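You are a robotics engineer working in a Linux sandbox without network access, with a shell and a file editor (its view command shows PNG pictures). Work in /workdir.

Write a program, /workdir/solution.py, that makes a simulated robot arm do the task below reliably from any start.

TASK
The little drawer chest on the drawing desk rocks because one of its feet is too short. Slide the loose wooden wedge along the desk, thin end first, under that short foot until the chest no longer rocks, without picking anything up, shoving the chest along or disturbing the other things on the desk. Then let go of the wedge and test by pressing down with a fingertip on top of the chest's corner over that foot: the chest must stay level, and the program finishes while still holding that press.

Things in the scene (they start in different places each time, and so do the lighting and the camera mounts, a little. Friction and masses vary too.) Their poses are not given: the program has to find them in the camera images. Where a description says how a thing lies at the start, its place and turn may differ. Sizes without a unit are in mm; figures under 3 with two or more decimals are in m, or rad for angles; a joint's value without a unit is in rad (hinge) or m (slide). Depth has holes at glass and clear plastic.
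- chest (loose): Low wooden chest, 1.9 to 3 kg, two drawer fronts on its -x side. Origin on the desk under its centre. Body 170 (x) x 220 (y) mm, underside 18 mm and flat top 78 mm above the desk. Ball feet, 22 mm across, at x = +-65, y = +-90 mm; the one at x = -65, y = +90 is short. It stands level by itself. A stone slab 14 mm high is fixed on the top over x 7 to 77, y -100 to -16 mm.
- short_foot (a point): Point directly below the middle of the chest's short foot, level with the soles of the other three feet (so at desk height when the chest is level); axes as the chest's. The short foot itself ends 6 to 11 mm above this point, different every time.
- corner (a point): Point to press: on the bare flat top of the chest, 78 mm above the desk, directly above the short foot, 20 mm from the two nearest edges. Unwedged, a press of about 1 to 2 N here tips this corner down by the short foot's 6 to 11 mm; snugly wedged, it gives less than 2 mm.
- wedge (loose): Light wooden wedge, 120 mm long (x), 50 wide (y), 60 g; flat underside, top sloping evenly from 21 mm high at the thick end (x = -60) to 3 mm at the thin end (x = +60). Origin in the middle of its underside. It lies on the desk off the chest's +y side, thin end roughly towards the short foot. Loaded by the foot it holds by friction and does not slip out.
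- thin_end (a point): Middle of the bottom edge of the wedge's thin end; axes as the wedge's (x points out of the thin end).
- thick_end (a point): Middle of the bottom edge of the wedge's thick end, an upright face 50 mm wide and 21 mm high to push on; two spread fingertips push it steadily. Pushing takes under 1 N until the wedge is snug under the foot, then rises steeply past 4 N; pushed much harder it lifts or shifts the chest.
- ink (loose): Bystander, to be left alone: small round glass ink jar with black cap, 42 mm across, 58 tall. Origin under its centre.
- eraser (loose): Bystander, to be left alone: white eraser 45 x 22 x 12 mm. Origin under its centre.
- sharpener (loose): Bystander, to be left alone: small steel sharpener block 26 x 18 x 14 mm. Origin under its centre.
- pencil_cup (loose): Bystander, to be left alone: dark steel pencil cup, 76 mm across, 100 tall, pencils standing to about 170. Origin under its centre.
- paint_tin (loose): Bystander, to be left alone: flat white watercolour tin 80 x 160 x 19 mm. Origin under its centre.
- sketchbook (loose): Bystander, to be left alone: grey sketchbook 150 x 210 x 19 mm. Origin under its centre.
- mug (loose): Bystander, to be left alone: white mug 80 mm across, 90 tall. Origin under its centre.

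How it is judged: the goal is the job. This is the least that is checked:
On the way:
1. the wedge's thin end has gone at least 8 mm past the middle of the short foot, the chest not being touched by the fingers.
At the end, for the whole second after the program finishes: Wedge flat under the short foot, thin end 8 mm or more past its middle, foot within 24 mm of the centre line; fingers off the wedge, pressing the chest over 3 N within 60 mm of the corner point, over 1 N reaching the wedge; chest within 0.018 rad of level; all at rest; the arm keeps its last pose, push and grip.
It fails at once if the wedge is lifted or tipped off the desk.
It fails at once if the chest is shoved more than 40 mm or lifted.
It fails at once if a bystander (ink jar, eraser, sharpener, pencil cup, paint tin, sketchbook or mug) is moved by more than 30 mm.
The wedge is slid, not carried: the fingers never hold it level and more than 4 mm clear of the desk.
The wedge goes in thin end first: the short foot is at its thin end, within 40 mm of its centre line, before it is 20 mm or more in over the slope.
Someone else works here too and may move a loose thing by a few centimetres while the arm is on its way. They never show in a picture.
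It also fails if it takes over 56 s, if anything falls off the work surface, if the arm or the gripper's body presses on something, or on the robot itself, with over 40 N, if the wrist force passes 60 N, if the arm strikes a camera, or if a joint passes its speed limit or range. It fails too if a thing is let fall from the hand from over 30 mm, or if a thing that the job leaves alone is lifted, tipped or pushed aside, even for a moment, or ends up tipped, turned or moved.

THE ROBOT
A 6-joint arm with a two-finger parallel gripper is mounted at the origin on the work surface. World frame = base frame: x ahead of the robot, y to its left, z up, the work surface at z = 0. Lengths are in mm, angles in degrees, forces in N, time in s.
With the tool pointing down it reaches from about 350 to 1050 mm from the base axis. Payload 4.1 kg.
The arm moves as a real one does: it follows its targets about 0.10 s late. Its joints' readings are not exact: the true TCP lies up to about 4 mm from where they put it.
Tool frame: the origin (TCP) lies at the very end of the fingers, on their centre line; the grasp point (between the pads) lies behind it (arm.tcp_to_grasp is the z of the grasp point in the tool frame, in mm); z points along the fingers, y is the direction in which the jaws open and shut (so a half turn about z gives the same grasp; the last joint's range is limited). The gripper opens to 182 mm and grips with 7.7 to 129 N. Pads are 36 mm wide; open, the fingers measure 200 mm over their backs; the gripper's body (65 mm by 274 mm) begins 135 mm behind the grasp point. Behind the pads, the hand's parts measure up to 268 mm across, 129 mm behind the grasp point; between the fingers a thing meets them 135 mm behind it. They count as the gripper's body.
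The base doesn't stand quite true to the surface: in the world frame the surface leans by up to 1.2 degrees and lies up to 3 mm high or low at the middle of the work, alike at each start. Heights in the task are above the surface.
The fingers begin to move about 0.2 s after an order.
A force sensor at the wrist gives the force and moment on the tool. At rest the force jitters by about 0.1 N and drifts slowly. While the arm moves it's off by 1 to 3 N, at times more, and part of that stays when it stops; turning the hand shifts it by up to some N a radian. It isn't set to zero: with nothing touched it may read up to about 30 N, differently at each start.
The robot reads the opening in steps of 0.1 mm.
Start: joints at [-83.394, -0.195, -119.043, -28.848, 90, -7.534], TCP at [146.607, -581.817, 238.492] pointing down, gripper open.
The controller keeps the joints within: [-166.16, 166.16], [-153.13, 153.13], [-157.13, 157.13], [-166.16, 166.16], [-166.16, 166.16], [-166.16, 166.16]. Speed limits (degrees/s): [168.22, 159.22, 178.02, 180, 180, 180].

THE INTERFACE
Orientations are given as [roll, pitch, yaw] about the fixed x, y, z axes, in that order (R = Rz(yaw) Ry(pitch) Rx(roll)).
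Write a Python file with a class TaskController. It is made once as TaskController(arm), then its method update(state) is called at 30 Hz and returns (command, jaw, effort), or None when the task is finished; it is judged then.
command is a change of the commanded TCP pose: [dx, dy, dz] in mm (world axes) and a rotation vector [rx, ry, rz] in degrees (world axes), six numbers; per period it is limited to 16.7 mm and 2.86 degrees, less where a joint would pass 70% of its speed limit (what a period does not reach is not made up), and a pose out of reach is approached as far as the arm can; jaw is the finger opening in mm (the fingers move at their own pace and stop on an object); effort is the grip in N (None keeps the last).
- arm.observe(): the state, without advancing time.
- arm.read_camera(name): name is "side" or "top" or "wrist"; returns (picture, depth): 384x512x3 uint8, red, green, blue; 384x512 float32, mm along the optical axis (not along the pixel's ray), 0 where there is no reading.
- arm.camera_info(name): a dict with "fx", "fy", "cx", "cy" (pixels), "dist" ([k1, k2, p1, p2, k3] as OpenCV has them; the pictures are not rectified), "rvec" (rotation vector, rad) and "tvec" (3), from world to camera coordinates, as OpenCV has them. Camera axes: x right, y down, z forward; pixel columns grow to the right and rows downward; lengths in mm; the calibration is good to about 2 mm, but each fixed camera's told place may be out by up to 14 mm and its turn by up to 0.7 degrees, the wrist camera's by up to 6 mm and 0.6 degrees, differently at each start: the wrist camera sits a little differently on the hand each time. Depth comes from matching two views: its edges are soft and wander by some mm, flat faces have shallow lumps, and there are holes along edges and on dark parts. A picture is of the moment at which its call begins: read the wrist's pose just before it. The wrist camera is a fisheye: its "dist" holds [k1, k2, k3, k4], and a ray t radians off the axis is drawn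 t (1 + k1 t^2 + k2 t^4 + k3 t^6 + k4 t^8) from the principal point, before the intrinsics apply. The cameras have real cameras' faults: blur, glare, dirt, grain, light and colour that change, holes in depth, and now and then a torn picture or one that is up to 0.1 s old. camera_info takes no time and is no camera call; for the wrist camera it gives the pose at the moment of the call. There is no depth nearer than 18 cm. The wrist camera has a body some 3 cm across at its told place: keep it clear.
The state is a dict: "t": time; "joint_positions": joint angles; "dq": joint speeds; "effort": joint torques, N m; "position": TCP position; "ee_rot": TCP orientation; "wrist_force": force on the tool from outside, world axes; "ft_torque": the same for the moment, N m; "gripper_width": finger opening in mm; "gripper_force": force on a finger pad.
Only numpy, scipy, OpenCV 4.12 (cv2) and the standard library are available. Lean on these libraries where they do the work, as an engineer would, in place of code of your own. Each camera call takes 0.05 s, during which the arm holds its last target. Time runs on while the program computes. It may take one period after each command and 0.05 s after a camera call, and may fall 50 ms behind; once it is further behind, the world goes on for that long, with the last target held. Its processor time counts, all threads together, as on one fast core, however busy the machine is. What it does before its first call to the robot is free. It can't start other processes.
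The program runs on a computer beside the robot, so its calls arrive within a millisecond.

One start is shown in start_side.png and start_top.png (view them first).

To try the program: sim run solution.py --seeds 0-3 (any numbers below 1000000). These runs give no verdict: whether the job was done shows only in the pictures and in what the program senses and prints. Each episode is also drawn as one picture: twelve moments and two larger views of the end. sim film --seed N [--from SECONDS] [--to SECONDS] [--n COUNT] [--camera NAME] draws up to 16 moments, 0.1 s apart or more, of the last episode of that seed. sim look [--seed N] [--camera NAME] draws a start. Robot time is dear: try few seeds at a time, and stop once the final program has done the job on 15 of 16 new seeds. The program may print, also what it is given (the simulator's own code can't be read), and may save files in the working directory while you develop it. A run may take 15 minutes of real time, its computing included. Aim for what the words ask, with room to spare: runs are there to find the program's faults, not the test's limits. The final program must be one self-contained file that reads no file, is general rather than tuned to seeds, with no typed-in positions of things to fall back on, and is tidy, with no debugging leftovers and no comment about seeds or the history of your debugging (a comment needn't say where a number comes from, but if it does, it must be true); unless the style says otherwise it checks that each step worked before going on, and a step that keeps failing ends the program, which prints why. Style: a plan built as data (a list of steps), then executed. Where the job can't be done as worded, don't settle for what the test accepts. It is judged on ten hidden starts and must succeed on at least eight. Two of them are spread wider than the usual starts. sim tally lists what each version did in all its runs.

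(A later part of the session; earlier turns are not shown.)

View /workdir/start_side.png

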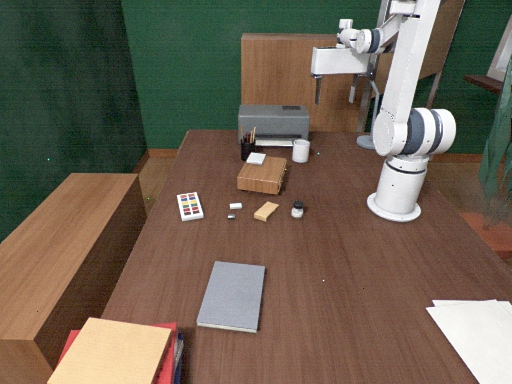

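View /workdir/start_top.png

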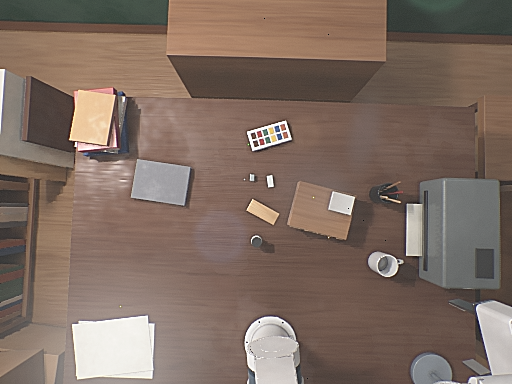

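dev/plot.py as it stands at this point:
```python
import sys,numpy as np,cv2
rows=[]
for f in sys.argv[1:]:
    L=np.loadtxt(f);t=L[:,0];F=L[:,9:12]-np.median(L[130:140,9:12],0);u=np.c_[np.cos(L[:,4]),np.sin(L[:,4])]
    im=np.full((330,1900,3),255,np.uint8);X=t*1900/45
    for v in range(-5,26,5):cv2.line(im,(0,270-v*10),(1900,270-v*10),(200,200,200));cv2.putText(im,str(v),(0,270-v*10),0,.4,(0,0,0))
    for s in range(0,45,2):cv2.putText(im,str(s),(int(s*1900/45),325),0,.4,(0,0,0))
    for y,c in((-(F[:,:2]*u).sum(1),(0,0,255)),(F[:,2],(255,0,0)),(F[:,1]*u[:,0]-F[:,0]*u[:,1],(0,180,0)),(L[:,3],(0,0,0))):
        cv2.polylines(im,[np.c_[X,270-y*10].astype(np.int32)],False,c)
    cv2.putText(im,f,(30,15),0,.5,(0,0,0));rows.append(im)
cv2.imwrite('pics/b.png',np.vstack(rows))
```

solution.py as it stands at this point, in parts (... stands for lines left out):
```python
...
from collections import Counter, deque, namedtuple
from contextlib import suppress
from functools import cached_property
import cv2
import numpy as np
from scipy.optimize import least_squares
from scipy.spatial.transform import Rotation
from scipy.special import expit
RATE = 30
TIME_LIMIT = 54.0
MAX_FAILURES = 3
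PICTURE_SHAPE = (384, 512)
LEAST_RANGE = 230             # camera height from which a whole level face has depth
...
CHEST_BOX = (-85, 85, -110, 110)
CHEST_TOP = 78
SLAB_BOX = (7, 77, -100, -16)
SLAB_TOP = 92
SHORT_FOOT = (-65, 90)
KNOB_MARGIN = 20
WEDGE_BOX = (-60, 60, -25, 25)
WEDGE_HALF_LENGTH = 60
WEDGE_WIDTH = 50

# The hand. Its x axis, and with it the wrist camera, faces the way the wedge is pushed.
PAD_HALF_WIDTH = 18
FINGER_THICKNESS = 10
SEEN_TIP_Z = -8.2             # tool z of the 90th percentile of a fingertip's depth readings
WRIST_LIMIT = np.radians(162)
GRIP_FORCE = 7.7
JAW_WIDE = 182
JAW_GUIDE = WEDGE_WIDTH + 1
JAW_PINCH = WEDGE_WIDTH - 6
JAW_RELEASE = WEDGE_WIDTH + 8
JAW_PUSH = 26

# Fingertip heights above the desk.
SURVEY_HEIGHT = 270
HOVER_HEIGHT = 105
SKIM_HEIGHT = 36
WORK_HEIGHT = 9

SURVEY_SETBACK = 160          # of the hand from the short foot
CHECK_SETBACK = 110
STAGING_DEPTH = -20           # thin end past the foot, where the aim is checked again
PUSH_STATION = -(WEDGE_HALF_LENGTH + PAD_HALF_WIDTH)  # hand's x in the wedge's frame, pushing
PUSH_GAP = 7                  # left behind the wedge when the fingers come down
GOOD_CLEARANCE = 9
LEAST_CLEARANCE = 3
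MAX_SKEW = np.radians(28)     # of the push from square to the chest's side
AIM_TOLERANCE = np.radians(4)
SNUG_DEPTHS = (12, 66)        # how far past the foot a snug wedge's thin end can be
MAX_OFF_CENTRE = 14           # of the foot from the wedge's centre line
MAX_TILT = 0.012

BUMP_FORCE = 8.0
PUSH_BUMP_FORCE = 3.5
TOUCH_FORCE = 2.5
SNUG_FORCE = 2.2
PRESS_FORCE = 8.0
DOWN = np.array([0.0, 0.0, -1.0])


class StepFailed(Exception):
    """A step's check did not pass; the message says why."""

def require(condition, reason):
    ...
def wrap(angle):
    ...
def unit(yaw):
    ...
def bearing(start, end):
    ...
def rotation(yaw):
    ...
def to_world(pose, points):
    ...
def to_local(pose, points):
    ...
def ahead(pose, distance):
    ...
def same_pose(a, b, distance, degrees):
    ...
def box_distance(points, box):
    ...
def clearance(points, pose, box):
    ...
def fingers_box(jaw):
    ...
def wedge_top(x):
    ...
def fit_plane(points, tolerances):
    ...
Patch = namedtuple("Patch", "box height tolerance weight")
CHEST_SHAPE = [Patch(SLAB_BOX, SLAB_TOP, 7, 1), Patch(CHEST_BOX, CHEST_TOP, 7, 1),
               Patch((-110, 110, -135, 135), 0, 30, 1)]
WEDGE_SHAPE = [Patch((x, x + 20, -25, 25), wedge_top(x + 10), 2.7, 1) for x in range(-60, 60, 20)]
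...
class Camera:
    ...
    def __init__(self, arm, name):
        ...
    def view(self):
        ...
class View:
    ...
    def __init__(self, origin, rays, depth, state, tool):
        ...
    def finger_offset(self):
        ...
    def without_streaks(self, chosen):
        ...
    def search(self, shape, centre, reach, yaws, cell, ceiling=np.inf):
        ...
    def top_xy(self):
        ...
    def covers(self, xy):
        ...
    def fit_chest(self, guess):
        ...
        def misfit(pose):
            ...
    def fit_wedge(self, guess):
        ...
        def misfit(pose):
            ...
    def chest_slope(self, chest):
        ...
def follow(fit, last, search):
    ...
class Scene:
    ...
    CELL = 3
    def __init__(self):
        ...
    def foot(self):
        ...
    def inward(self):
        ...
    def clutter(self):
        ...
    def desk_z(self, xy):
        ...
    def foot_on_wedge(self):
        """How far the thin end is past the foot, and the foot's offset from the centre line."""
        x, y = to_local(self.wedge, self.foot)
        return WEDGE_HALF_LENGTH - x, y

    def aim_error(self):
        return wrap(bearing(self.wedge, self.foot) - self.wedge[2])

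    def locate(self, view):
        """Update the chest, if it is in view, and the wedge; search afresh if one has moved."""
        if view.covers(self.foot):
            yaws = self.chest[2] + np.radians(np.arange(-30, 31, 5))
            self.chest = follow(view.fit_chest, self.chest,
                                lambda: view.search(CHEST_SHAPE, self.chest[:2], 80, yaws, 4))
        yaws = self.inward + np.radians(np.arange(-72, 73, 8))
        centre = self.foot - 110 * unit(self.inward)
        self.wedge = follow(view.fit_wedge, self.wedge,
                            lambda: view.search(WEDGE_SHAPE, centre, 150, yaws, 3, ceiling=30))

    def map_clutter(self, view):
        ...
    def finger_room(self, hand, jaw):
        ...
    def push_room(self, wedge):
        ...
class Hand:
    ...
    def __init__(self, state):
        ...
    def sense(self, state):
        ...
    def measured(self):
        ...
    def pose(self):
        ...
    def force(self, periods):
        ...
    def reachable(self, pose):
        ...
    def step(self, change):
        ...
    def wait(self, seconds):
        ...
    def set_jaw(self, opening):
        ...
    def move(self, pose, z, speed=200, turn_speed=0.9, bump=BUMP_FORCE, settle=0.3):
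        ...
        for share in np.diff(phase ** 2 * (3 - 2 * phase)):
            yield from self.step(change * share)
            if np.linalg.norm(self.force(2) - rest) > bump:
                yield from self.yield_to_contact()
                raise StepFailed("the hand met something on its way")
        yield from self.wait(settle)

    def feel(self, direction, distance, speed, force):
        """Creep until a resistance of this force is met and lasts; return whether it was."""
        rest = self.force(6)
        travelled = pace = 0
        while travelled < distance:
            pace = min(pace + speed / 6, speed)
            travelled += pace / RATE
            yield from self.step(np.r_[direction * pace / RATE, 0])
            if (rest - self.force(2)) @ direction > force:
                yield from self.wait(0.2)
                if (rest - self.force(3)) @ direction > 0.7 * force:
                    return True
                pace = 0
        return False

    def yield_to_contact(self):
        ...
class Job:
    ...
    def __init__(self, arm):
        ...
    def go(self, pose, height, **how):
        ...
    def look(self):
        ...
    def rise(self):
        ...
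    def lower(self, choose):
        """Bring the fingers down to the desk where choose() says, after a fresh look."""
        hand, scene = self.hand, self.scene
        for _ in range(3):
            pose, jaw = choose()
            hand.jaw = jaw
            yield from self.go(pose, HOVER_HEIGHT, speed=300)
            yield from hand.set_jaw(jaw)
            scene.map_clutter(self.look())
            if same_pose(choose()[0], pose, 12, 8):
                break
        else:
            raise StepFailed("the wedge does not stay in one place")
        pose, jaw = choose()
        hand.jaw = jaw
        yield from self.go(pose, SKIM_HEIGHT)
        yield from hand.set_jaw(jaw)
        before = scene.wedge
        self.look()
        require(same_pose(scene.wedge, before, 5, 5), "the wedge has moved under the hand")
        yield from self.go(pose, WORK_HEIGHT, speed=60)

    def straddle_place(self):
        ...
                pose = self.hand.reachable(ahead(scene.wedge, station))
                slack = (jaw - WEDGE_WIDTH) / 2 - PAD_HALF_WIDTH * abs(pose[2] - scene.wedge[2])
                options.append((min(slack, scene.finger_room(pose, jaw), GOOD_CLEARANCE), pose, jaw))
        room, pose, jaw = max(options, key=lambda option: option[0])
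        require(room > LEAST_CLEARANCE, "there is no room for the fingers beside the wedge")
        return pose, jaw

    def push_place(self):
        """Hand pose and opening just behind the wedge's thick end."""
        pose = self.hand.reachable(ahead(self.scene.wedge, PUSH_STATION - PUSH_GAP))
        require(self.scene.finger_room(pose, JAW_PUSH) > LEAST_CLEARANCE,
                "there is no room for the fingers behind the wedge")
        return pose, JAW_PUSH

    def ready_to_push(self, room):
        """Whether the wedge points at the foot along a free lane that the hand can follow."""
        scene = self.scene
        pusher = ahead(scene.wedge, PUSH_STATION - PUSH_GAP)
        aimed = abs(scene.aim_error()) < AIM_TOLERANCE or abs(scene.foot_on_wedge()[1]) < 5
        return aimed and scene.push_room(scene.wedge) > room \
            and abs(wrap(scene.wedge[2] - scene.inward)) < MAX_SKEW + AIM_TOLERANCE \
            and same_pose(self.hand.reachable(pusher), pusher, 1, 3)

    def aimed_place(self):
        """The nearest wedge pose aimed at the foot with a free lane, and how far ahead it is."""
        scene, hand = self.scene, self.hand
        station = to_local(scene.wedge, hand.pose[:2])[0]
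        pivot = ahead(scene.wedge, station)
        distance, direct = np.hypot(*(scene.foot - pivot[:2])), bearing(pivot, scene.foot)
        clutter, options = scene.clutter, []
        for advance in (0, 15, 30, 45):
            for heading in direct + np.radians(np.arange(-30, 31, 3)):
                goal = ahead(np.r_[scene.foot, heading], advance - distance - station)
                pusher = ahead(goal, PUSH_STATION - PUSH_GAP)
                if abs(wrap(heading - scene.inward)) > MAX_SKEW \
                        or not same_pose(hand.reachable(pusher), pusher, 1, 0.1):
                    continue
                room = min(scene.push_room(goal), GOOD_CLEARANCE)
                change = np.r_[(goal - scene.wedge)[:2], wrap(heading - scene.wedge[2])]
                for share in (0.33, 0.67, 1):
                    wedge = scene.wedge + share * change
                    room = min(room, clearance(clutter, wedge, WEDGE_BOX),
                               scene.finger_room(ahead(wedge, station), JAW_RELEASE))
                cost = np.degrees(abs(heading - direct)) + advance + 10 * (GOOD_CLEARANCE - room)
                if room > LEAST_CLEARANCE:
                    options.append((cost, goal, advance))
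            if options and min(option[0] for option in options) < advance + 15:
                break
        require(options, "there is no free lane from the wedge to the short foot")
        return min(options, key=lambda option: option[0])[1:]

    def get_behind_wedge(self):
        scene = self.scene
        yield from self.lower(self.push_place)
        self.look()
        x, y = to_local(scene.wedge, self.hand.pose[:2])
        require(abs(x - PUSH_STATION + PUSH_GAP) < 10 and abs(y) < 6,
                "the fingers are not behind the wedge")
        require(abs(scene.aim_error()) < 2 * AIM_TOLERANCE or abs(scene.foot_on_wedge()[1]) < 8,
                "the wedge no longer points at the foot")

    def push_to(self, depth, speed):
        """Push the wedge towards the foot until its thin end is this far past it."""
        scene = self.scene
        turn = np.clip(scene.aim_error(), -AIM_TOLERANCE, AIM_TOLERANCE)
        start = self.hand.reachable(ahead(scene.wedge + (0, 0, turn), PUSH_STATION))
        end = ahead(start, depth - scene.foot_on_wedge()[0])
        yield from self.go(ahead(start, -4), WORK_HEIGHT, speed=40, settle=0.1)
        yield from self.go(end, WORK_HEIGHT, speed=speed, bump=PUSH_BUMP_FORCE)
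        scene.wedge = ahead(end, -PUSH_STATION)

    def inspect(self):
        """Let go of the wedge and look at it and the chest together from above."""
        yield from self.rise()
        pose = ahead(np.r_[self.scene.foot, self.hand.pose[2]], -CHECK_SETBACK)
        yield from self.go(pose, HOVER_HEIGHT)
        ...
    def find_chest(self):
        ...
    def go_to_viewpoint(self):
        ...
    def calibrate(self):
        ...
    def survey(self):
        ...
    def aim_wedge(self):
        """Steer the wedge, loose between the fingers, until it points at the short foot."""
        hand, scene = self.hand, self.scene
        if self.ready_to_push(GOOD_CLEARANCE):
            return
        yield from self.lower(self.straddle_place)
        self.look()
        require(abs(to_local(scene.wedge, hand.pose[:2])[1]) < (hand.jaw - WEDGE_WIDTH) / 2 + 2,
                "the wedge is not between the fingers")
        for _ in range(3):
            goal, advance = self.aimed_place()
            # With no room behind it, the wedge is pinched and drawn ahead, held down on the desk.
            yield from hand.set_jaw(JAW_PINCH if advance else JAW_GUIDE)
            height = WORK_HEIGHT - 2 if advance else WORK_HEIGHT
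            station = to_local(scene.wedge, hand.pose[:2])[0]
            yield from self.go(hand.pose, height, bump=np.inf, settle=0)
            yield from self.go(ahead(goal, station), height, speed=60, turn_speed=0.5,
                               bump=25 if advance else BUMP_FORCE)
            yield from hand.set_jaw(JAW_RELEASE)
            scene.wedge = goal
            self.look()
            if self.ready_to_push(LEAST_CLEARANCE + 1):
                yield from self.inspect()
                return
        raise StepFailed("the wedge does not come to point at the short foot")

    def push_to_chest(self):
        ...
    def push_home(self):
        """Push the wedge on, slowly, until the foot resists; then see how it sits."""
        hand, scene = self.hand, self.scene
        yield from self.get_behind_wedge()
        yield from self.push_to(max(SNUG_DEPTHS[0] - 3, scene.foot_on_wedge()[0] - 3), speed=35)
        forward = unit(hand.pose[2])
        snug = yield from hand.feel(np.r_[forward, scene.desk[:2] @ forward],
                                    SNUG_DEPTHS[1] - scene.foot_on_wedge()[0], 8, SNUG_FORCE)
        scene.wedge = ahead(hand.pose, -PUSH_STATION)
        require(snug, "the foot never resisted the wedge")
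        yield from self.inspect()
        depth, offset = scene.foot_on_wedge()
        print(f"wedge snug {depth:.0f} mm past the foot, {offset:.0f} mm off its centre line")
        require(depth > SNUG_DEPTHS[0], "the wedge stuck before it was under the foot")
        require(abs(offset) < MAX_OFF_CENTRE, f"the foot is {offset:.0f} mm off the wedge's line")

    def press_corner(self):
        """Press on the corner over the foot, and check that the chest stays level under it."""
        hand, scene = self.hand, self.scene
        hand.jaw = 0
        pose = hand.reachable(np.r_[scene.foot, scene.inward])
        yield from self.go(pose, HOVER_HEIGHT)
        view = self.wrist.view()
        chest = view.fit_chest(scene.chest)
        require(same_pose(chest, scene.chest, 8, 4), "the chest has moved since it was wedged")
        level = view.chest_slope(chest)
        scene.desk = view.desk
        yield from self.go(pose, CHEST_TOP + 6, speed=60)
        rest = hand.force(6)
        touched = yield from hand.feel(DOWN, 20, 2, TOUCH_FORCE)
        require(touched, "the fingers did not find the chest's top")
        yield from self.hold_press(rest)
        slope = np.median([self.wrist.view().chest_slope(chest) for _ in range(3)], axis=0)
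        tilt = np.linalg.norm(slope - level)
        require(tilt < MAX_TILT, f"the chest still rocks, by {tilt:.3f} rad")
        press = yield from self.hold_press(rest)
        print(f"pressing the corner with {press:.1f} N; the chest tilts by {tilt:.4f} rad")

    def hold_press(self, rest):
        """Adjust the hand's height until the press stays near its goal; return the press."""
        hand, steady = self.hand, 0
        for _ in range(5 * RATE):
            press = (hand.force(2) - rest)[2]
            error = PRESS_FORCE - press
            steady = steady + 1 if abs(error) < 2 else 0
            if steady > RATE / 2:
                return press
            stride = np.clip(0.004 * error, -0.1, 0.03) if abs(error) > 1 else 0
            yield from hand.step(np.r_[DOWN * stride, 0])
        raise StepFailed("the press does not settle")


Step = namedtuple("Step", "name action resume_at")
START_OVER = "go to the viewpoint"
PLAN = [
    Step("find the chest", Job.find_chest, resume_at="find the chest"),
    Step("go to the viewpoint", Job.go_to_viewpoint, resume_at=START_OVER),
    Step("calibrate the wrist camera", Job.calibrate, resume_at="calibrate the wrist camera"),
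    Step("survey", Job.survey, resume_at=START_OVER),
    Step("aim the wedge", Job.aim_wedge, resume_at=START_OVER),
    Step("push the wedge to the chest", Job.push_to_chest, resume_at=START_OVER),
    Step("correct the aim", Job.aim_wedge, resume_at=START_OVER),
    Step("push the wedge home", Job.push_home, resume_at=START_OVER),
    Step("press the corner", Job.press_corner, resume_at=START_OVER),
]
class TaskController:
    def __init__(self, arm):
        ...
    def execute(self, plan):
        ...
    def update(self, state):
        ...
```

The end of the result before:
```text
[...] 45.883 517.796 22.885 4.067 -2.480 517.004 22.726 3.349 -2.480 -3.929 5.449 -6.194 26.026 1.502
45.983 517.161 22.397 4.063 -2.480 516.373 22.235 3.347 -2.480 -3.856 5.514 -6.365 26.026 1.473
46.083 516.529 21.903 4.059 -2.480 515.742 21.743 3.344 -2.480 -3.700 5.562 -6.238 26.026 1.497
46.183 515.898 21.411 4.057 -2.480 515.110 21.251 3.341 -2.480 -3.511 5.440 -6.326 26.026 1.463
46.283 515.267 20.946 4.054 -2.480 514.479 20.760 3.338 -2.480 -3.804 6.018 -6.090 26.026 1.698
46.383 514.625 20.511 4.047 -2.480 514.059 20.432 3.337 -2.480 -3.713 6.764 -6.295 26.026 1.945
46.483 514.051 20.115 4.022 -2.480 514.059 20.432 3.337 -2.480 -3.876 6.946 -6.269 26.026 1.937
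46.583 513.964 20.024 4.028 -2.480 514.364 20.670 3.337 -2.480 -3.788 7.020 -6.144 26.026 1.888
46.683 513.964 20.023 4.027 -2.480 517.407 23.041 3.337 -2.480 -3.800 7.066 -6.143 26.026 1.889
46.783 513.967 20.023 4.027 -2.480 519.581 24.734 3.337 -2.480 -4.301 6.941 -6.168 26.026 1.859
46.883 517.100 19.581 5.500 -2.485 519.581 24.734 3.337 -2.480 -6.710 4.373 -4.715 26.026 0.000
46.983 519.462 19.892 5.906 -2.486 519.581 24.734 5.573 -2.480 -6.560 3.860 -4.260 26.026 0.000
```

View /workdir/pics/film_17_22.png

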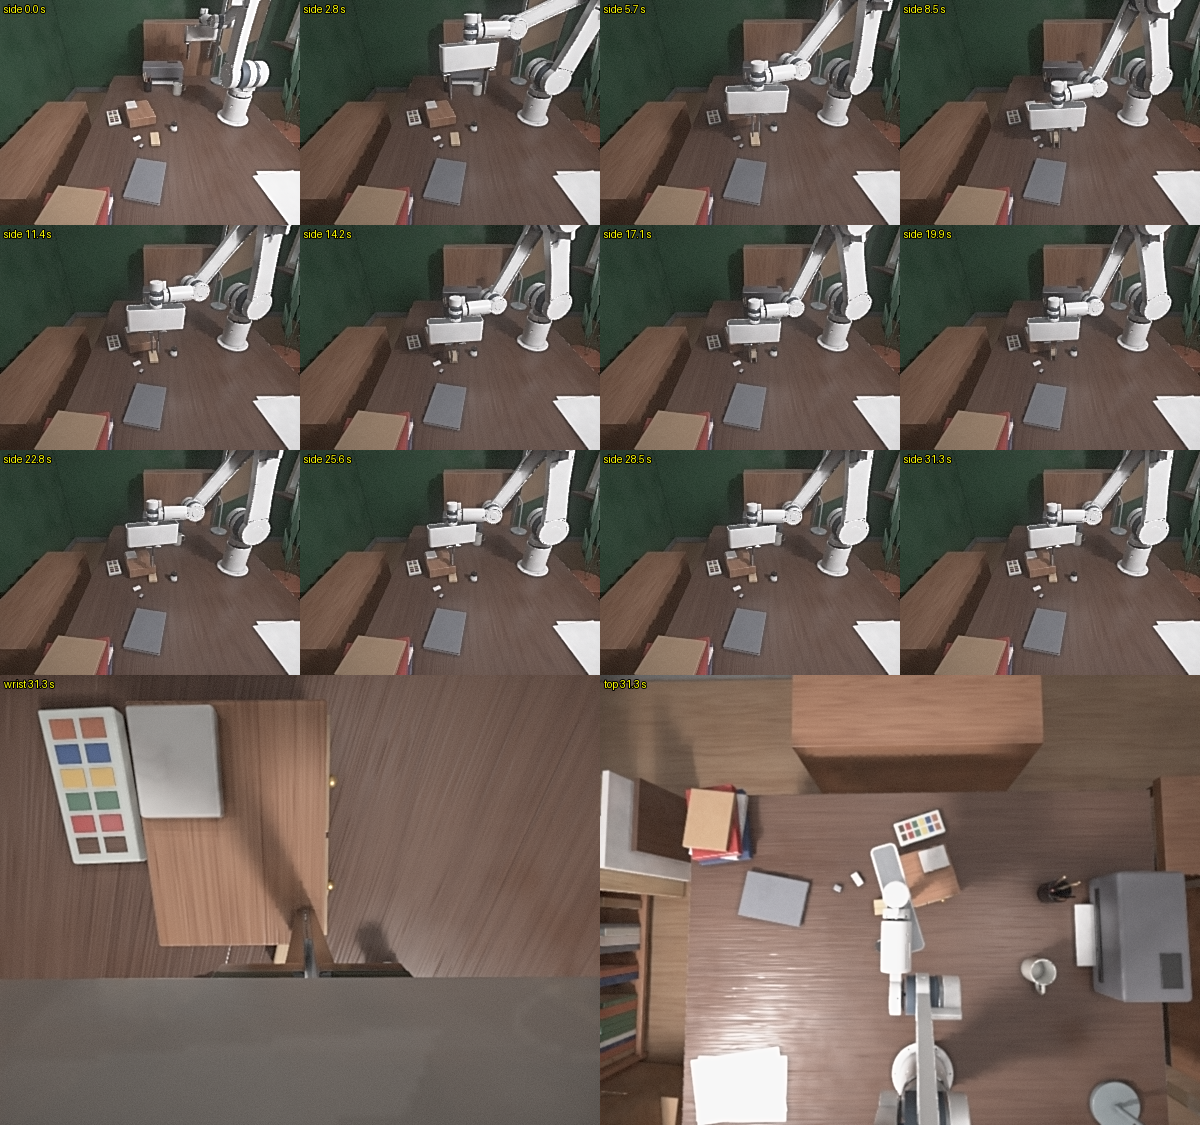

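```bash
cd /workdir; python3 - <<'E'
s=open('solution.py').read()
def R(a,b):
    global s
    assert s.count(a)==1,a
    s=s.replace(a,b)
R('''    def feel(self, direction, distance, speed, force):
        """Creep until a resistance of this force is met and lasts; return whether it was."""
        rest = self.force(6)
''','''    def feel(self, direction, distance, speed, force, rest):
        """Creep until resisted, lastingly, by this force over the rest reading; say whether so."""
''')
R("> 0.7 * force","> 0.75 * force")
R("SNUG_FORCE = 2.2","SNUG_FORCE = 2.0")
R("PRESS_FORCE = 8.0","PRESS_RANGE = (6.5, 20.0)")
R("SEEN_TIP_Z = -8.2 ","SEEN_TIP_Z = -7.2 ")
R('''        yield from self.push_to(max(SNUG_DEPTHS[0] - 3, scene.foot_on_wedge()[0] - 3), speed=35)
        forward = unit(hand.pose[2])
        snug = yield from hand.feel(np.r_[forward, scene.desk[:2] @ forward],
                                    SNUG_DEPTHS[1] - scene.foot_on_wedge()[0], 8, SNUG_FORCE)
''','''        untouched = hand.force(6)
        yield from self.push_to(max(SNUG_DEPTHS[0] - 3, scene.foot_on_wedge()[0] - 5), speed=35)
        forward = np.r_[unit(hand.pose[2]), scene.desk[:2] @ unit(hand.pose[2])]
        # The sensor's zero shifts with motion: take the reading that makes the push stop sooner.
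        rest = max(untouched, hand.force(6), key=lambda force: force @ forward)
        distance = SNUG_DEPTHS[1] - scene.foot_on_wedge()[0]
        snug = yield from hand.feel(forward, distance, 8, SNUG_FORCE, rest)
''')
R('''        turn = np.clip(scene.aim_error(), -AIM_TOLERANCE, AIM_TOLERANCE)
''','''        steering = AIM_TOLERANCE if scene.foot_on_wedge()[0] < 0 else 0
        turn = np.clip(scene.aim_error(), -steering, steering)
''')
R("DOWN, 20, 2, TOUCH_FORCE)","DOWN, 20, 2, TOUCH_FORCE, rest)")
R("CHEST_TOP + 6, speed=60","CHEST_TOP + 7, speed=60")
i=s.index('    def hold_press');j=s.index('Step = namedtuple')
s=s[:i]+'''    def hold_press(self, rest):
        """Adjust the hand's height until the press stays within its range; return the press."""
        hand, steady = self.hand, 0
        for _ in range(6 * RATE):
            press = (hand.force(2) - rest)[2]
            speed = 0.7 if press < PRESS_RANGE[0] else -1.5 if press > PRESS_RANGE[1] else 0
            steady = 0 if speed else steady + 1
            if steady > RATE / 2:
                return press
            yield from hand.step(np.r_[DOWN * speed / RATE, 0])
        raise StepFailed("the press does not settle")


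'''+s[j:]
open('solution.py','w').write(s)
E
rm data/p_* data/t_*; sim run dev/log.py --seeds 33,5,16,28 | grep -v -e viewpoint: -e 'camera: '; python3 dev/plot.py data/t_*
```

View /workdir/pics/b.png

```text
seed 33: ran (37.78 s, 0.12 s of it while the program computed)
  peaks (forces smoothed over 0.04 s; joint_speed as a share of its limit): {'wrist_N': 10.33, 'joint_speed': 0.51}
  printed:
    id 535
    0.1 find the chest: chest [ 429.1 -123.5  -41.3]
    3.7 survey: chest [ 429.1 -126.9  -40. ] wedge [ 526.1   96.6 -139.1] foot [-81.   26.9] aim 10.8 room 50 J6 134 desk -3.4
    10.9 aim the wedge: chest [ 428.5 -124.9  -40.8] wedge [ 528.3   92.5 -133.6] foot [-79.5   8.4] aim 3.4 room 62 J6 129 desk -3.4
    18.4 push the wedge to the chest: chest [ 429.  -124.9  -40.6] wedge [ 491.4   41.9 -130.6] foot [-17.4  -3.8] aim -2.8 room 71 J6 129 desk -3.5
    18.4 correct the aim: chest [ 429.  -124.9  -40.6] wedge [ 491.4   41.9 -130.6] foot [-17.4  -3.8] aim -2.8 room 71 J6 129 desk -3.5
    wedge snug 37 mm past the foot, 3 mm off its centre line
    29.0 push the wedge home: chest [ 428.7 -124.6  -40.6] wedge [ 452.2    4.6 -134.2] foot [36.7  2.7] aim 6.7 room 66 J6 132 desk -3.5
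    pressing the corner with 8.0 N; the chest tilts by 0.0011 rad
    36.5 press the corner: chest [ 428.7 -124.6  -40.6] wedge [ 452.2    4.6 -134.2] foot [36.7  2.7] aim 6.7 room 66 J6 118 desk -5.0
    done
    tip height 78.2
seed 5: ran (36.24 s, 0.07 s of it while the program computed)
  peaks (forces smoothed over 0.04 s; joint_speed as a share of its limit): {'wrist_N': 14.13, 'joint_speed': 0.45}
  printed:
    id 1737
    0.1 find the chest: chest [567.9  17.8 -21.2]
    4.3 survey: chest [566.2  17.8 -21.7] wedge [ 581.4  245.5 -124.2] foot [-63.1  32.3] aim 14.7 room -3 J6 129 desk -2.3
    11.8 aim the wedge: chest [565.6  18.9 -21.8] wedge [ 609.7  228.1 -128. ] foot [-63.7   6.5] aim 3.0 room 13 J6 138 desk -2.4
    18.8 push the wedge to the chest: chest [565.4  18.6 -22. ] wedge [ 586.6  188.  -125.3] foot [-17.9  -3.4] aim -2.5 room 38 J6 138 desk -2.5
    18.8 correct the aim: chest [565.4  18.6 -22. ] wedge [ 586.6  188.  -125.3] foot [-17.9  -3.4] aim -2.5 room 38 J6 138 desk -2.5
    wedge snug 18 mm past the foot, 2 mm off its centre line
    27.2 push the wedge home: chest [565.7  18.7 -22. ] wedge [ 562.9  160.6 -127.7] foot [18.5  2. ] aim 2.8 room 40 J6 140 desk -2.7
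    pressing the corner with 13.3 N; the chest tilts by 0.0014 rad
    34.9 press the corner: chest [565.7  18.7 -22. ] wedge [ 562.9  160.6 -127.7] foot [18.5  2. ] aim 2.8 room 40 J6 117 desk -3.8
    done
    tip height 78.6
seed 16: ran (37.66 s, 0.19 s of it while the program computed)
  peaks (forces smoothed over 0.04 s; joint_speed as a share of its limit): {'wrist_N': 9.08, 'joint_speed': 0.37}
  printed:
    id 4521
    0.1 find the chest: chest [ 613.4 -228.6   -4.8]
    3.6 survey: chest [ 622.8 -218.7   -4.4] wedge [ 553.5   24.8 -105.6] foot [-80.2  51. ] aim 20.0 room 23 J6 89 desk -5.8
    11.3 aim the wedge: chest [ 623.6 -218.3   -4.4] wedge [564.1  22.4 -93.6] foot [-85.6  10.7] aim 4.2 room 51 J6 81 desk -5.8
    19.0 push the wedge to the chest: chest [ 623.6 -218.6   -4.6] wedge [567.5 -45.1 -89.8] foot [-18.5  -1.5] aim -1.1 room 59 J6 80 desk -6.4
    19.0 correct the aim: chest [ 623.6 -218.6   -4.6] wedge [567.5 -45.1 -89.8] foot [-18.5  -1.5] aim -1.1 room 59 J6 80 desk -6.4
    wedge snug 36 mm past the foot, 1 mm off its centre line
    29.7 push the wedge home: chest [ 623.6 -218.5   -4.7] wedge [565.8 -99.8 -91.2] foot [36.3  0.8] aim 2.0 room 59 J6 82 desk -6.9
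    pressing the corner with 7.4 N; the chest tilts by 0.0003 rad
    36.4 press the corner: chest [ 623.6 -218.5   -4.7] wedge [565.8 -99.8 -91.2] foot [36.3  0.8] aim 2.0 room 59 J6 75 desk -6.7
    done
    tip height 79.5
seed 28: ran (29.01 s, 0.17 s of it while the program computed)
  peaks (forces smoothed over 0.04 s; joint_speed as a share of its limit): {'wrist_N': 9.31, 'joint_speed': 0.47}
  printed:
    id 7336
    0.1 find the chest: chest [526.7  64.3  -8.6]
    4.3 survey: chest [531.9  50.   -7.8] wedge [493.5 294.1 -97.3] foot [-86.7   4.9] aim 1.9 room 15 J6 124 desk -2.5
    4.3 aim the wedge: chest [531.9  50.   -7.8] wedge [493.5 294.1 -97.3] foot [-86.7   4.9] aim 1.9 room 15 J6 124 desk -2.5
    12.3 push the wedge to the chest: chest [532.   51.9  -8.1] wedge [490.4 224.5 -95.9] foot [-14.9  -2.5] aim -1.9 room 55 J6 115 desk -2.2
    12.3 correct the aim: chest [532.   51.9  -8.1] wedge [490.4 224.5 -95.9] foot [-14.9  -2.5] aim -1.9 room 55 J6 115 desk -2.2
    wedge snug 18 mm past the foot, 0 mm off its centre line
    20.4 push the wedge home: chest [531.8  52.3  -8.2] wedge [485.6 192.6 -97.6] foot [17.8  0.4] aim 0.5 room 59 J6 117 desk -2.1
    pressing the corner with 7.9 N; the chest tilts by 0.0006 rad
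    27.7 press the corner: chest [531.8  52.3  -8.2] wedge [485.6 192.6 -97.6] foot [17.8  0.4] aim 0.5 room 59 J6 107 desk -3.9
    done
    tip height 78.5
seed 5 drawn, picture: /workdir/pics/film_21_5.png
seed 16 drawn, picture: /workdir/pics/film_21_16.png
seed 28 drawn, picture: /workdir/pics/film_21_28.png
seed 33 drawn, picture: /workdir/pics/film_21_33.png
4 run
```

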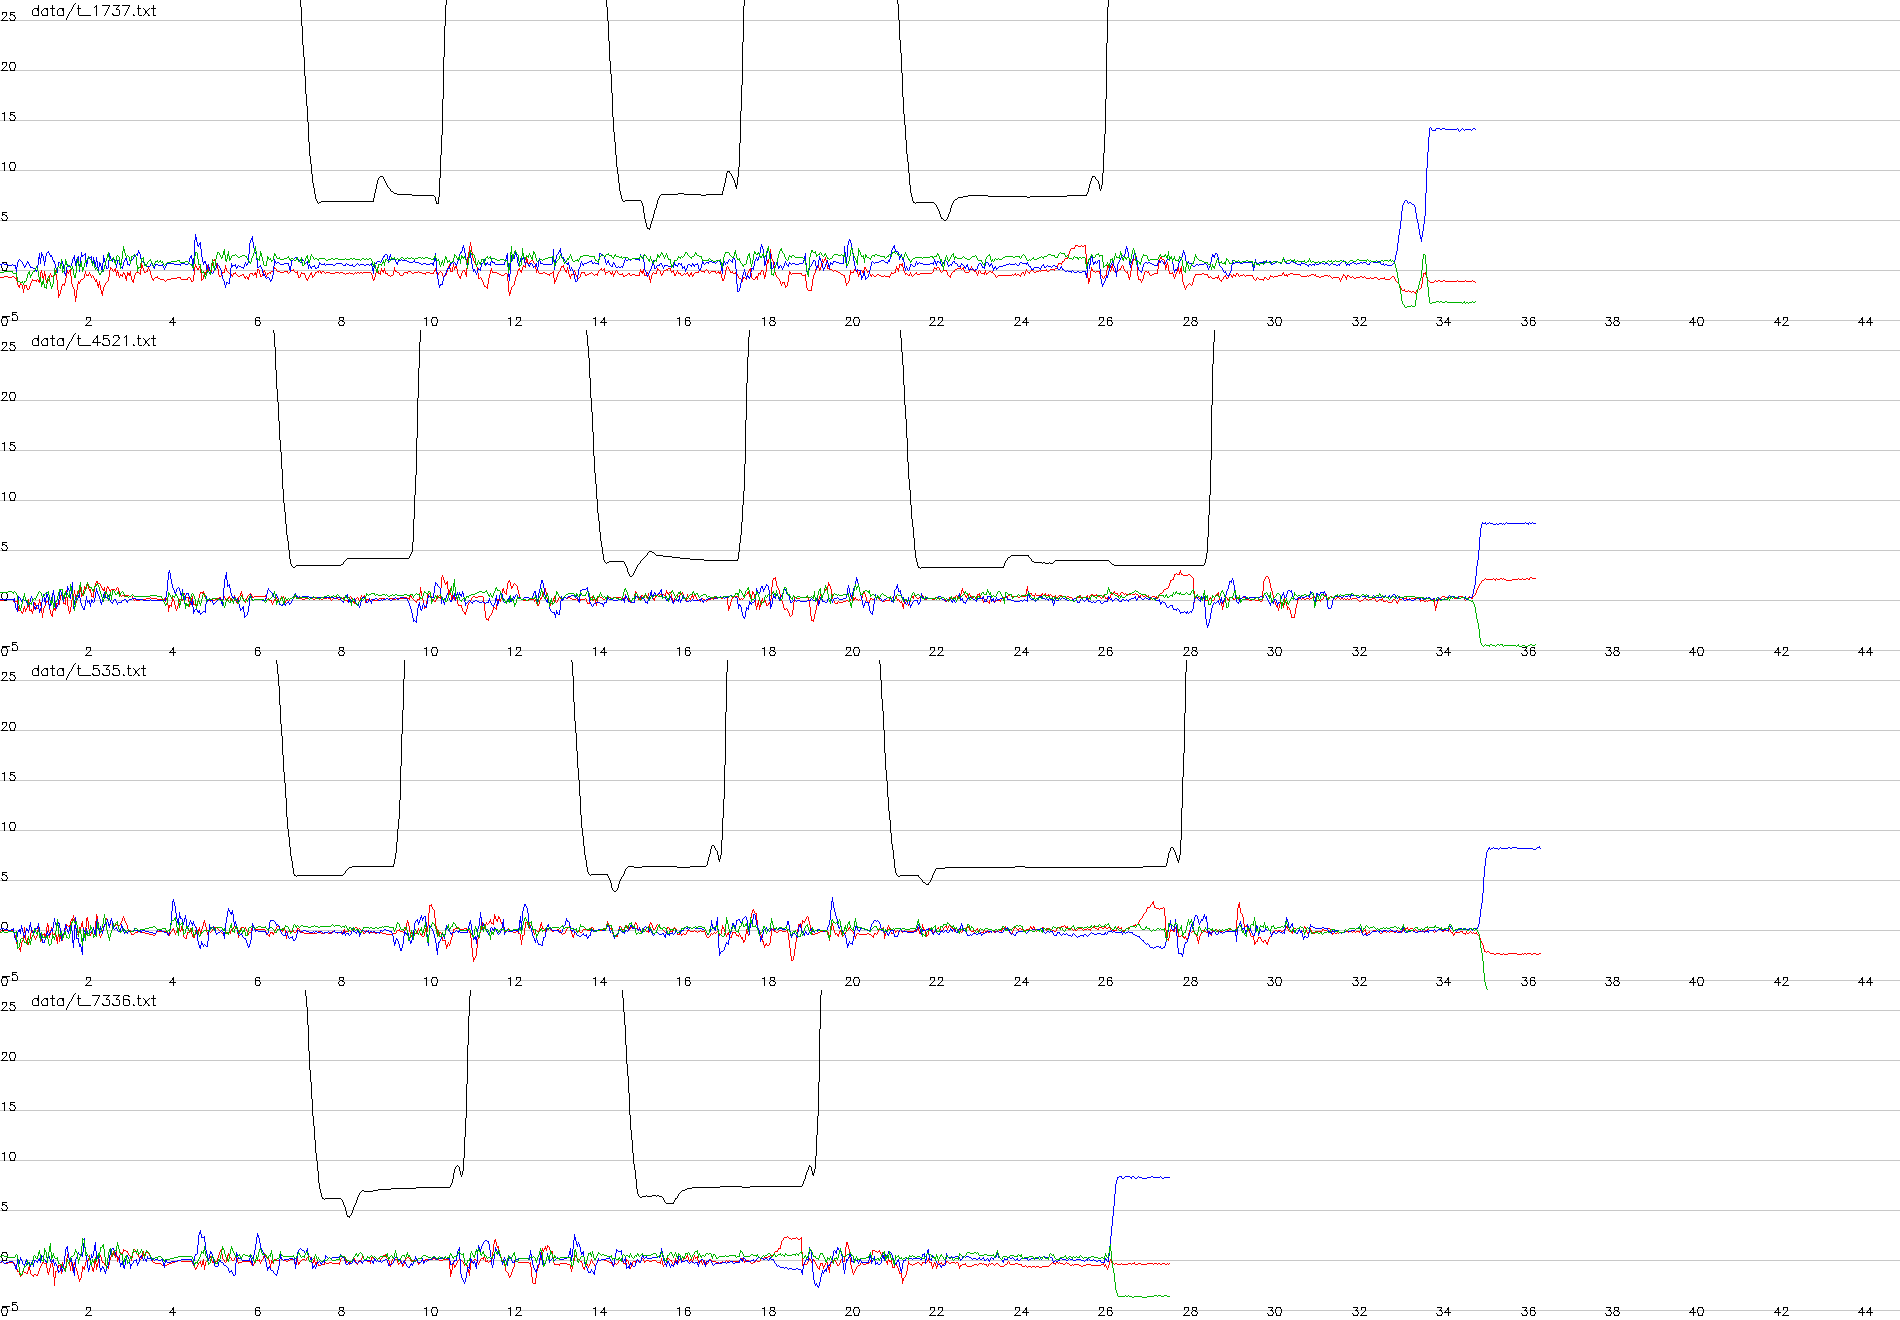

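```bash
cd /workdir; python3 - <<'E'
s=open('solution.py').read()
def R(a,b):
    global s
    assert s.count(a)==1,a
    s=s.replace(a,b)
R("SEEN_TIP_Z = -7.2 ","SEEN_TIP_Z = -7.7 ")
R("WORK_HEIGHT = 9","WORK_HEIGHT = 10")
R("max(SNUG_DEPTHS[0] - 3,","max(SNUG_DEPTHS[0] - 6,")
R("JAW_PINCH = ","GUIDE_LAG = np.radians(3)     # by which the wedge trails the fingers that guide it\nJAW_PINCH = ")
i=s.index('    def push_place');j=s.index('    def ready_to_push')
s=s[:i]+'''    def push_place(self):
        """Hand pose and opening just behind the wedge's thick end."""
        scene = self.scene
        pose = self.hand.reachable(ahead(scene.wedge, PUSH_STATION - PUSH_GAP))
        require(scene.is_aimed(2 * AIM_TOLERANCE, 9), "the wedge no longer points at the foot")
        require(min(scene.finger_room(pose, JAW_PUSH), scene.push_room(scene.wedge))
                > LEAST_CLEARANCE, "something is in the way of the push")
        return pose, JAW_PUSH

'''+s[j:]
R('''        aimed = abs(scene.aim_error()) < AIM_TOLERANCE or abs(scene.foot_on_wedge()[1]) < 5
        return aimed and scene.push_room''','''        return scene.is_aimed(AIM_TOLERANCE, 6) and scene.push_room''')
R('''    def locate(self, view):''','''    def is_aimed(self, angle, offset):
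        return abs(self.aim_error()) < angle or abs(self.foot_on_wedge()[1]) < offset

    def locate(self, view):''')
R('''        require(abs(scene.aim_error()) < 2 * AIM_TOLERANCE or abs(scene.foot_on_wedge()[1]) < 8,
                "the wedge no longer points at the foot")
''','')
i=s.index('    def aimed_place');j=s.index('    def get_behind_wedge')
s=s[:i]+'''    def aimed_place(self):
        """The handiest wedge pose aimed at the foot, and how far to draw it on to get behind it."""
        scene, hand = self.scene, self.hand
        station = to_local(scene.wedge, hand.pose[:2])[0]
        pivot = ahead(scene.wedge, station)
        distance, direct = np.hypot(*(scene.foot - pivot[:2])), bearing(pivot, scene.foot)
        clutter, options = scene.clutter, []
        for turn in np.arange(-36, 37, 3):
            goal = ahead(np.r_[scene.foot, direct + np.radians(turn)], -distance - station)
            pusher = ahead(goal, PUSH_STATION - PUSH_GAP)
            if abs(wrap(goal[2] - scene.inward)) > MAX_SKEW \\
                    or not same_pose(hand.reachable(pusher), pusher, 1, 0.1):
                continue
            change = np.r_[(goal - scene.wedge)[:2], wrap(goal[2] - scene.wedge[2])]
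            sweep = [scene.wedge + share * change for share in (0.33, 0.67, 1)]
            sweep_room = min(min(clearance(clutter, wedge, WEDGE_BOX),
                                 scene.finger_room(ahead(wedge, station), JAW_RELEASE))
                             for wedge in sweep)
            for advance in (0, 15, 30, 45):
                drawn = ahead(goal, advance)
                if advance and to_local(drawn, scene.foot)[0] < WEDGE_HALF_LENGTH:
                    break
                room = min(GOOD_CLEARANCE, sweep_room, scene.push_room(drawn),
                           scene.finger_room(ahead(drawn, station), JAW_RELEASE))
                if room > LEAST_CLEARANCE:
                    options.append((abs(turn) + advance + 10 * (GOOD_CLEARANCE - room), goal, advance))
        require(options, "there is no free lane from the wedge to the short foot")
        return min(options, key=lambda option: option[0])[1:]

    def guide_to(self, goal):
        """Slide and turn the wedge between fingers that are just too far apart to grip it."""
        hand, scene = self.hand, self.scene
        yield from hand.set_jaw(JAW_GUIDE)
        lag = GUIDE_LAG * np.clip(to_local(scene.wedge, goal[:2])[1] / 2, -1, 1)
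        pose = ahead(goal, to_local(scene.wedge, hand.pose[:2])[0]) + (0, 0, lag)
        yield from self.go(hand.reachable(pose), WORK_HEIGHT, speed=60, turn_speed=0.5)
        scene.wedge = goal

    def draw_ahead(self, distance):
        """Pinch the wedge lightly and draw it forwards, bearing down to keep it on the desk."""
        hand = self.hand
        # A short run-up takes up the joints' play, which would otherwise make the hand bob.
        yield from self.go(ahead(hand.pose, 8), WORK_HEIGHT, speed=40)
        yield from hand.set_jaw(JAW_PINCH)
        yield from self.go(ahead(hand.pose, distance), WORK_HEIGHT - 1, speed=40, bump=30)
        self.scene.wedge = ahead(self.scene.wedge, distance)

'''+s[j:]
i=s.index('            # With no room behind it');j=s.index('            self.look()\n            if self.ready_to_push')
s=s[:i]+'''            yield from self.guide_to(goal)
            if advance:
                yield from self.draw_ahead(advance)
            yield from hand.set_jaw(JAW_RELEASE)
'''+s[j:]
open('solution.py','w').write(s)
E
cat > dev/pinch.py <<'E'
exec(open('/workdir/dev/log.py').read())
_m=Scene.map_clutter
def mc(s,v):
    _m(s,v)
    if not hasattr(s,'fake'):s.fake=np.rint(to_world(s.wedge,[(-85,y) for y in range(-200,200,3)])/3)@(1,1j)
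    s.occupied=np.union1d(s.occupied,s.fake)
Scene.map_clutter=mc
E
cat > dev/j6.py <<'E'
exec(open('/workdir/dev/log.py').read())
WRIST_LIMIT=np.radians(122)
E
rm data/p_* data/t_*; (sim run dev/pinch.py --seeds 29,35; sim run dev/j6.py --seeds 33) | grep -v -e viewpoint: -e 'camera: '; python3 dev/plot.py data/t_*
```

View /workdir/pics/b.png

```text
seed 29: ran (39.83 s, 0.13 s of it while the program computed)
  peaks (forces smoothed over 0.04 s; joint_speed as a share of its limit): {'wrist_N': 12.82, 'joint_speed': 0.38}
  printed:
    id 5828
    0.1 find the chest: chest [ 601.7 -157.4   -1.8]
    3.7 survey: chest [ 604.  -156.1   -2.4] wedge [ 524.8   64.4 -105.9] foot [-57.9  52.5] aim 24.0 room -19 J6 93 desk -0.9
    13.7 aim the wedge: chest [ 603.5 -154.6   -2.2] wedge [505.9  47.4 -76.3] foot [-55.1   9.1] aim 4.5 room 5 J6 72 desk -1.0
    20.5 push the wedge to the chest: chest [ 603.7 -154.6   -2. ] wedge [522.3  13.6 -71.4] foot [-18.3  -5.7] aim -4.2 room 33 J6 68 desk -1.1
    20.5 correct the aim: chest [ 603.7 -154.6   -2. ] wedge [522.3  13.6 -71.4] foot [-18.3  -5.7] aim -4.2 room 33 J6 68 desk -1.1
    wedge snug 21 mm past the foot, 0 mm off its centre line
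    29.6 push the wedge home: chest [ 603.7 -154.5   -2.1] wedge [530.9 -25.1 -74. ] foot [21.3  0.4] aim 0.5 room 33 J6 71 desk -1.3
    pressing the corner with 9.3 N; the chest tilts by 0.0005 rad
    38.5 press the corner: chest [ 603.7 -154.5   -2.1] wedge [530.9 -25.1 -74. ] foot [21.3  0.4] aim 0.5 room 33 J6 77 desk -2.4
    done
    tip height 75.7
seed 35: ran (36.69 s, 0.12 s of it while the program computed)
  peaks (forces smoothed over 0.04 s; joint_speed as a share of its limit): {'wrist_N': 14.66, 'joint_speed': 0.35}
  printed:
    id 4661
    0.1 find the chest: chest [ 640.  -174.8    7.9]
    3.6 survey: chest [ 641.1 -172.5    9.5] wedge [518.2  30.2 -71.4] foot [-72.3   1.7] aim 0.8 room -19 J6 80 desk -4.9
    12.7 aim the wedge: chest [ 640.  -171.6    9.4] wedge [530.5   2.  -68.4] foot [-40.   -6.6] aim -3.8 room 10 J6 62 desk -5.0
    19.0 push the wedge to the chest: chest [ 640.  -171.7    9.4] wedge [534.5 -17.5 -70.9] foot [-20.5   0.3] aim 0.2 room 31 J6 64 desk -5.2
    19.0 correct the aim: chest [ 640.  -171.7    9.4] wedge [534.5 -17.5 -70.9] foot [-20.5   0.3] aim 0.2 room 31 J6 64 desk -5.2
    wedge snug 19 mm past the foot, -2 mm off its centre line
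    27.8 push the wedge home: chest [ 640.  -171.6    9.2] wedge [549.4 -53.7 -70.6] foot [18.8 -1.8] aim -2.5 room 41 J6 63 desk -5.3
    pressing the corner with 11.5 N; the chest tilts by 0.0011 rad
    35.4 press the corner: chest [ 640.  -171.6    9.2] wedge [549.4 -53.7 -70.6] foot [18.8 -1.8] aim -2.5 room 41 J6 63 desk -6.3
    done
    tip height 79.3
seed 29 drawn, picture: /workdir/pics/film_23_29.png
seed 35 drawn, picture: /workdir/pics/film_23_35.png
2 run
seed 33: ran (55.31 s, 0.06 s of it while the program computed)
  peaks (forces smoothed over 0.04 s; joint_speed as a share of its limit): {'wrist_N': 6.27, 'joint_speed': 0.47}
  printed:
    id 535
    0.1 find the chest: chest [ 429.1 -123.5  -41.3]
    3.7 survey: chest [ 429.9 -126.8  -40.2] wedge [ 525.7   96.  -138.9] foot [-79.5  27. ] aim 11.0 room 50 J6 121 desk -2.4
    'aim the wedge' failed at 13.4 s: the wedge does not come to point at the short foot
    16.0 survey: chest [ 429.4 -126.4  -40.2] wedge [ 475.3  120.9 -122.7] foot [-75.1  42.3] aim 17.4 room 12 J6 123 desk -3.4
    'aim the wedge' failed at 24.5 s: the wedge does not come to point at the short foot
    27.2 survey: chest [ 429.4 -126.2  -40.1] wedge [ 478.9  117.9 -114. ] foot [-78.6  16.6] aim 6.8 room 24 J6 122 desk -3.7
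    34.0 aim the wedge: chest [ 429.4 -125.1  -40.5] wedge [ 483.   115.9 -109.1] foot [-77.7   0.7] aim 0.3 room 32 J6 107 desk -3.7
    41.5 push the wedge to the chest: chest [ 429.6 -125.1  -40.4] wedge [ 463.7   59.4 -109.4] foot [-18.1   0.6] aim 0.4 room 32 J6 110 desk -3.8
    41.5 correct the aim: chest [ 429.6 -125.1  -40.4] wedge [ 463.7   59.4 -109.4] foot [-18.1   0.6] aim 0.4 room 32 J6 110 desk -3.8
    wedge snug 37 mm past the foot, -2 mm off its centre line
    52.2 push the wedge home: chest [ 429.6 -125.   -40.5] wedge [ 447.5    6.6 -108.1] foot [37.2 -2. ] aim -5.1 room 33 J6 109 desk -3.9
    giving up: out of time
    tip height 89.7
seed 33 drawn, picture: /workdir/pics/film_24_33.png
1 run
```

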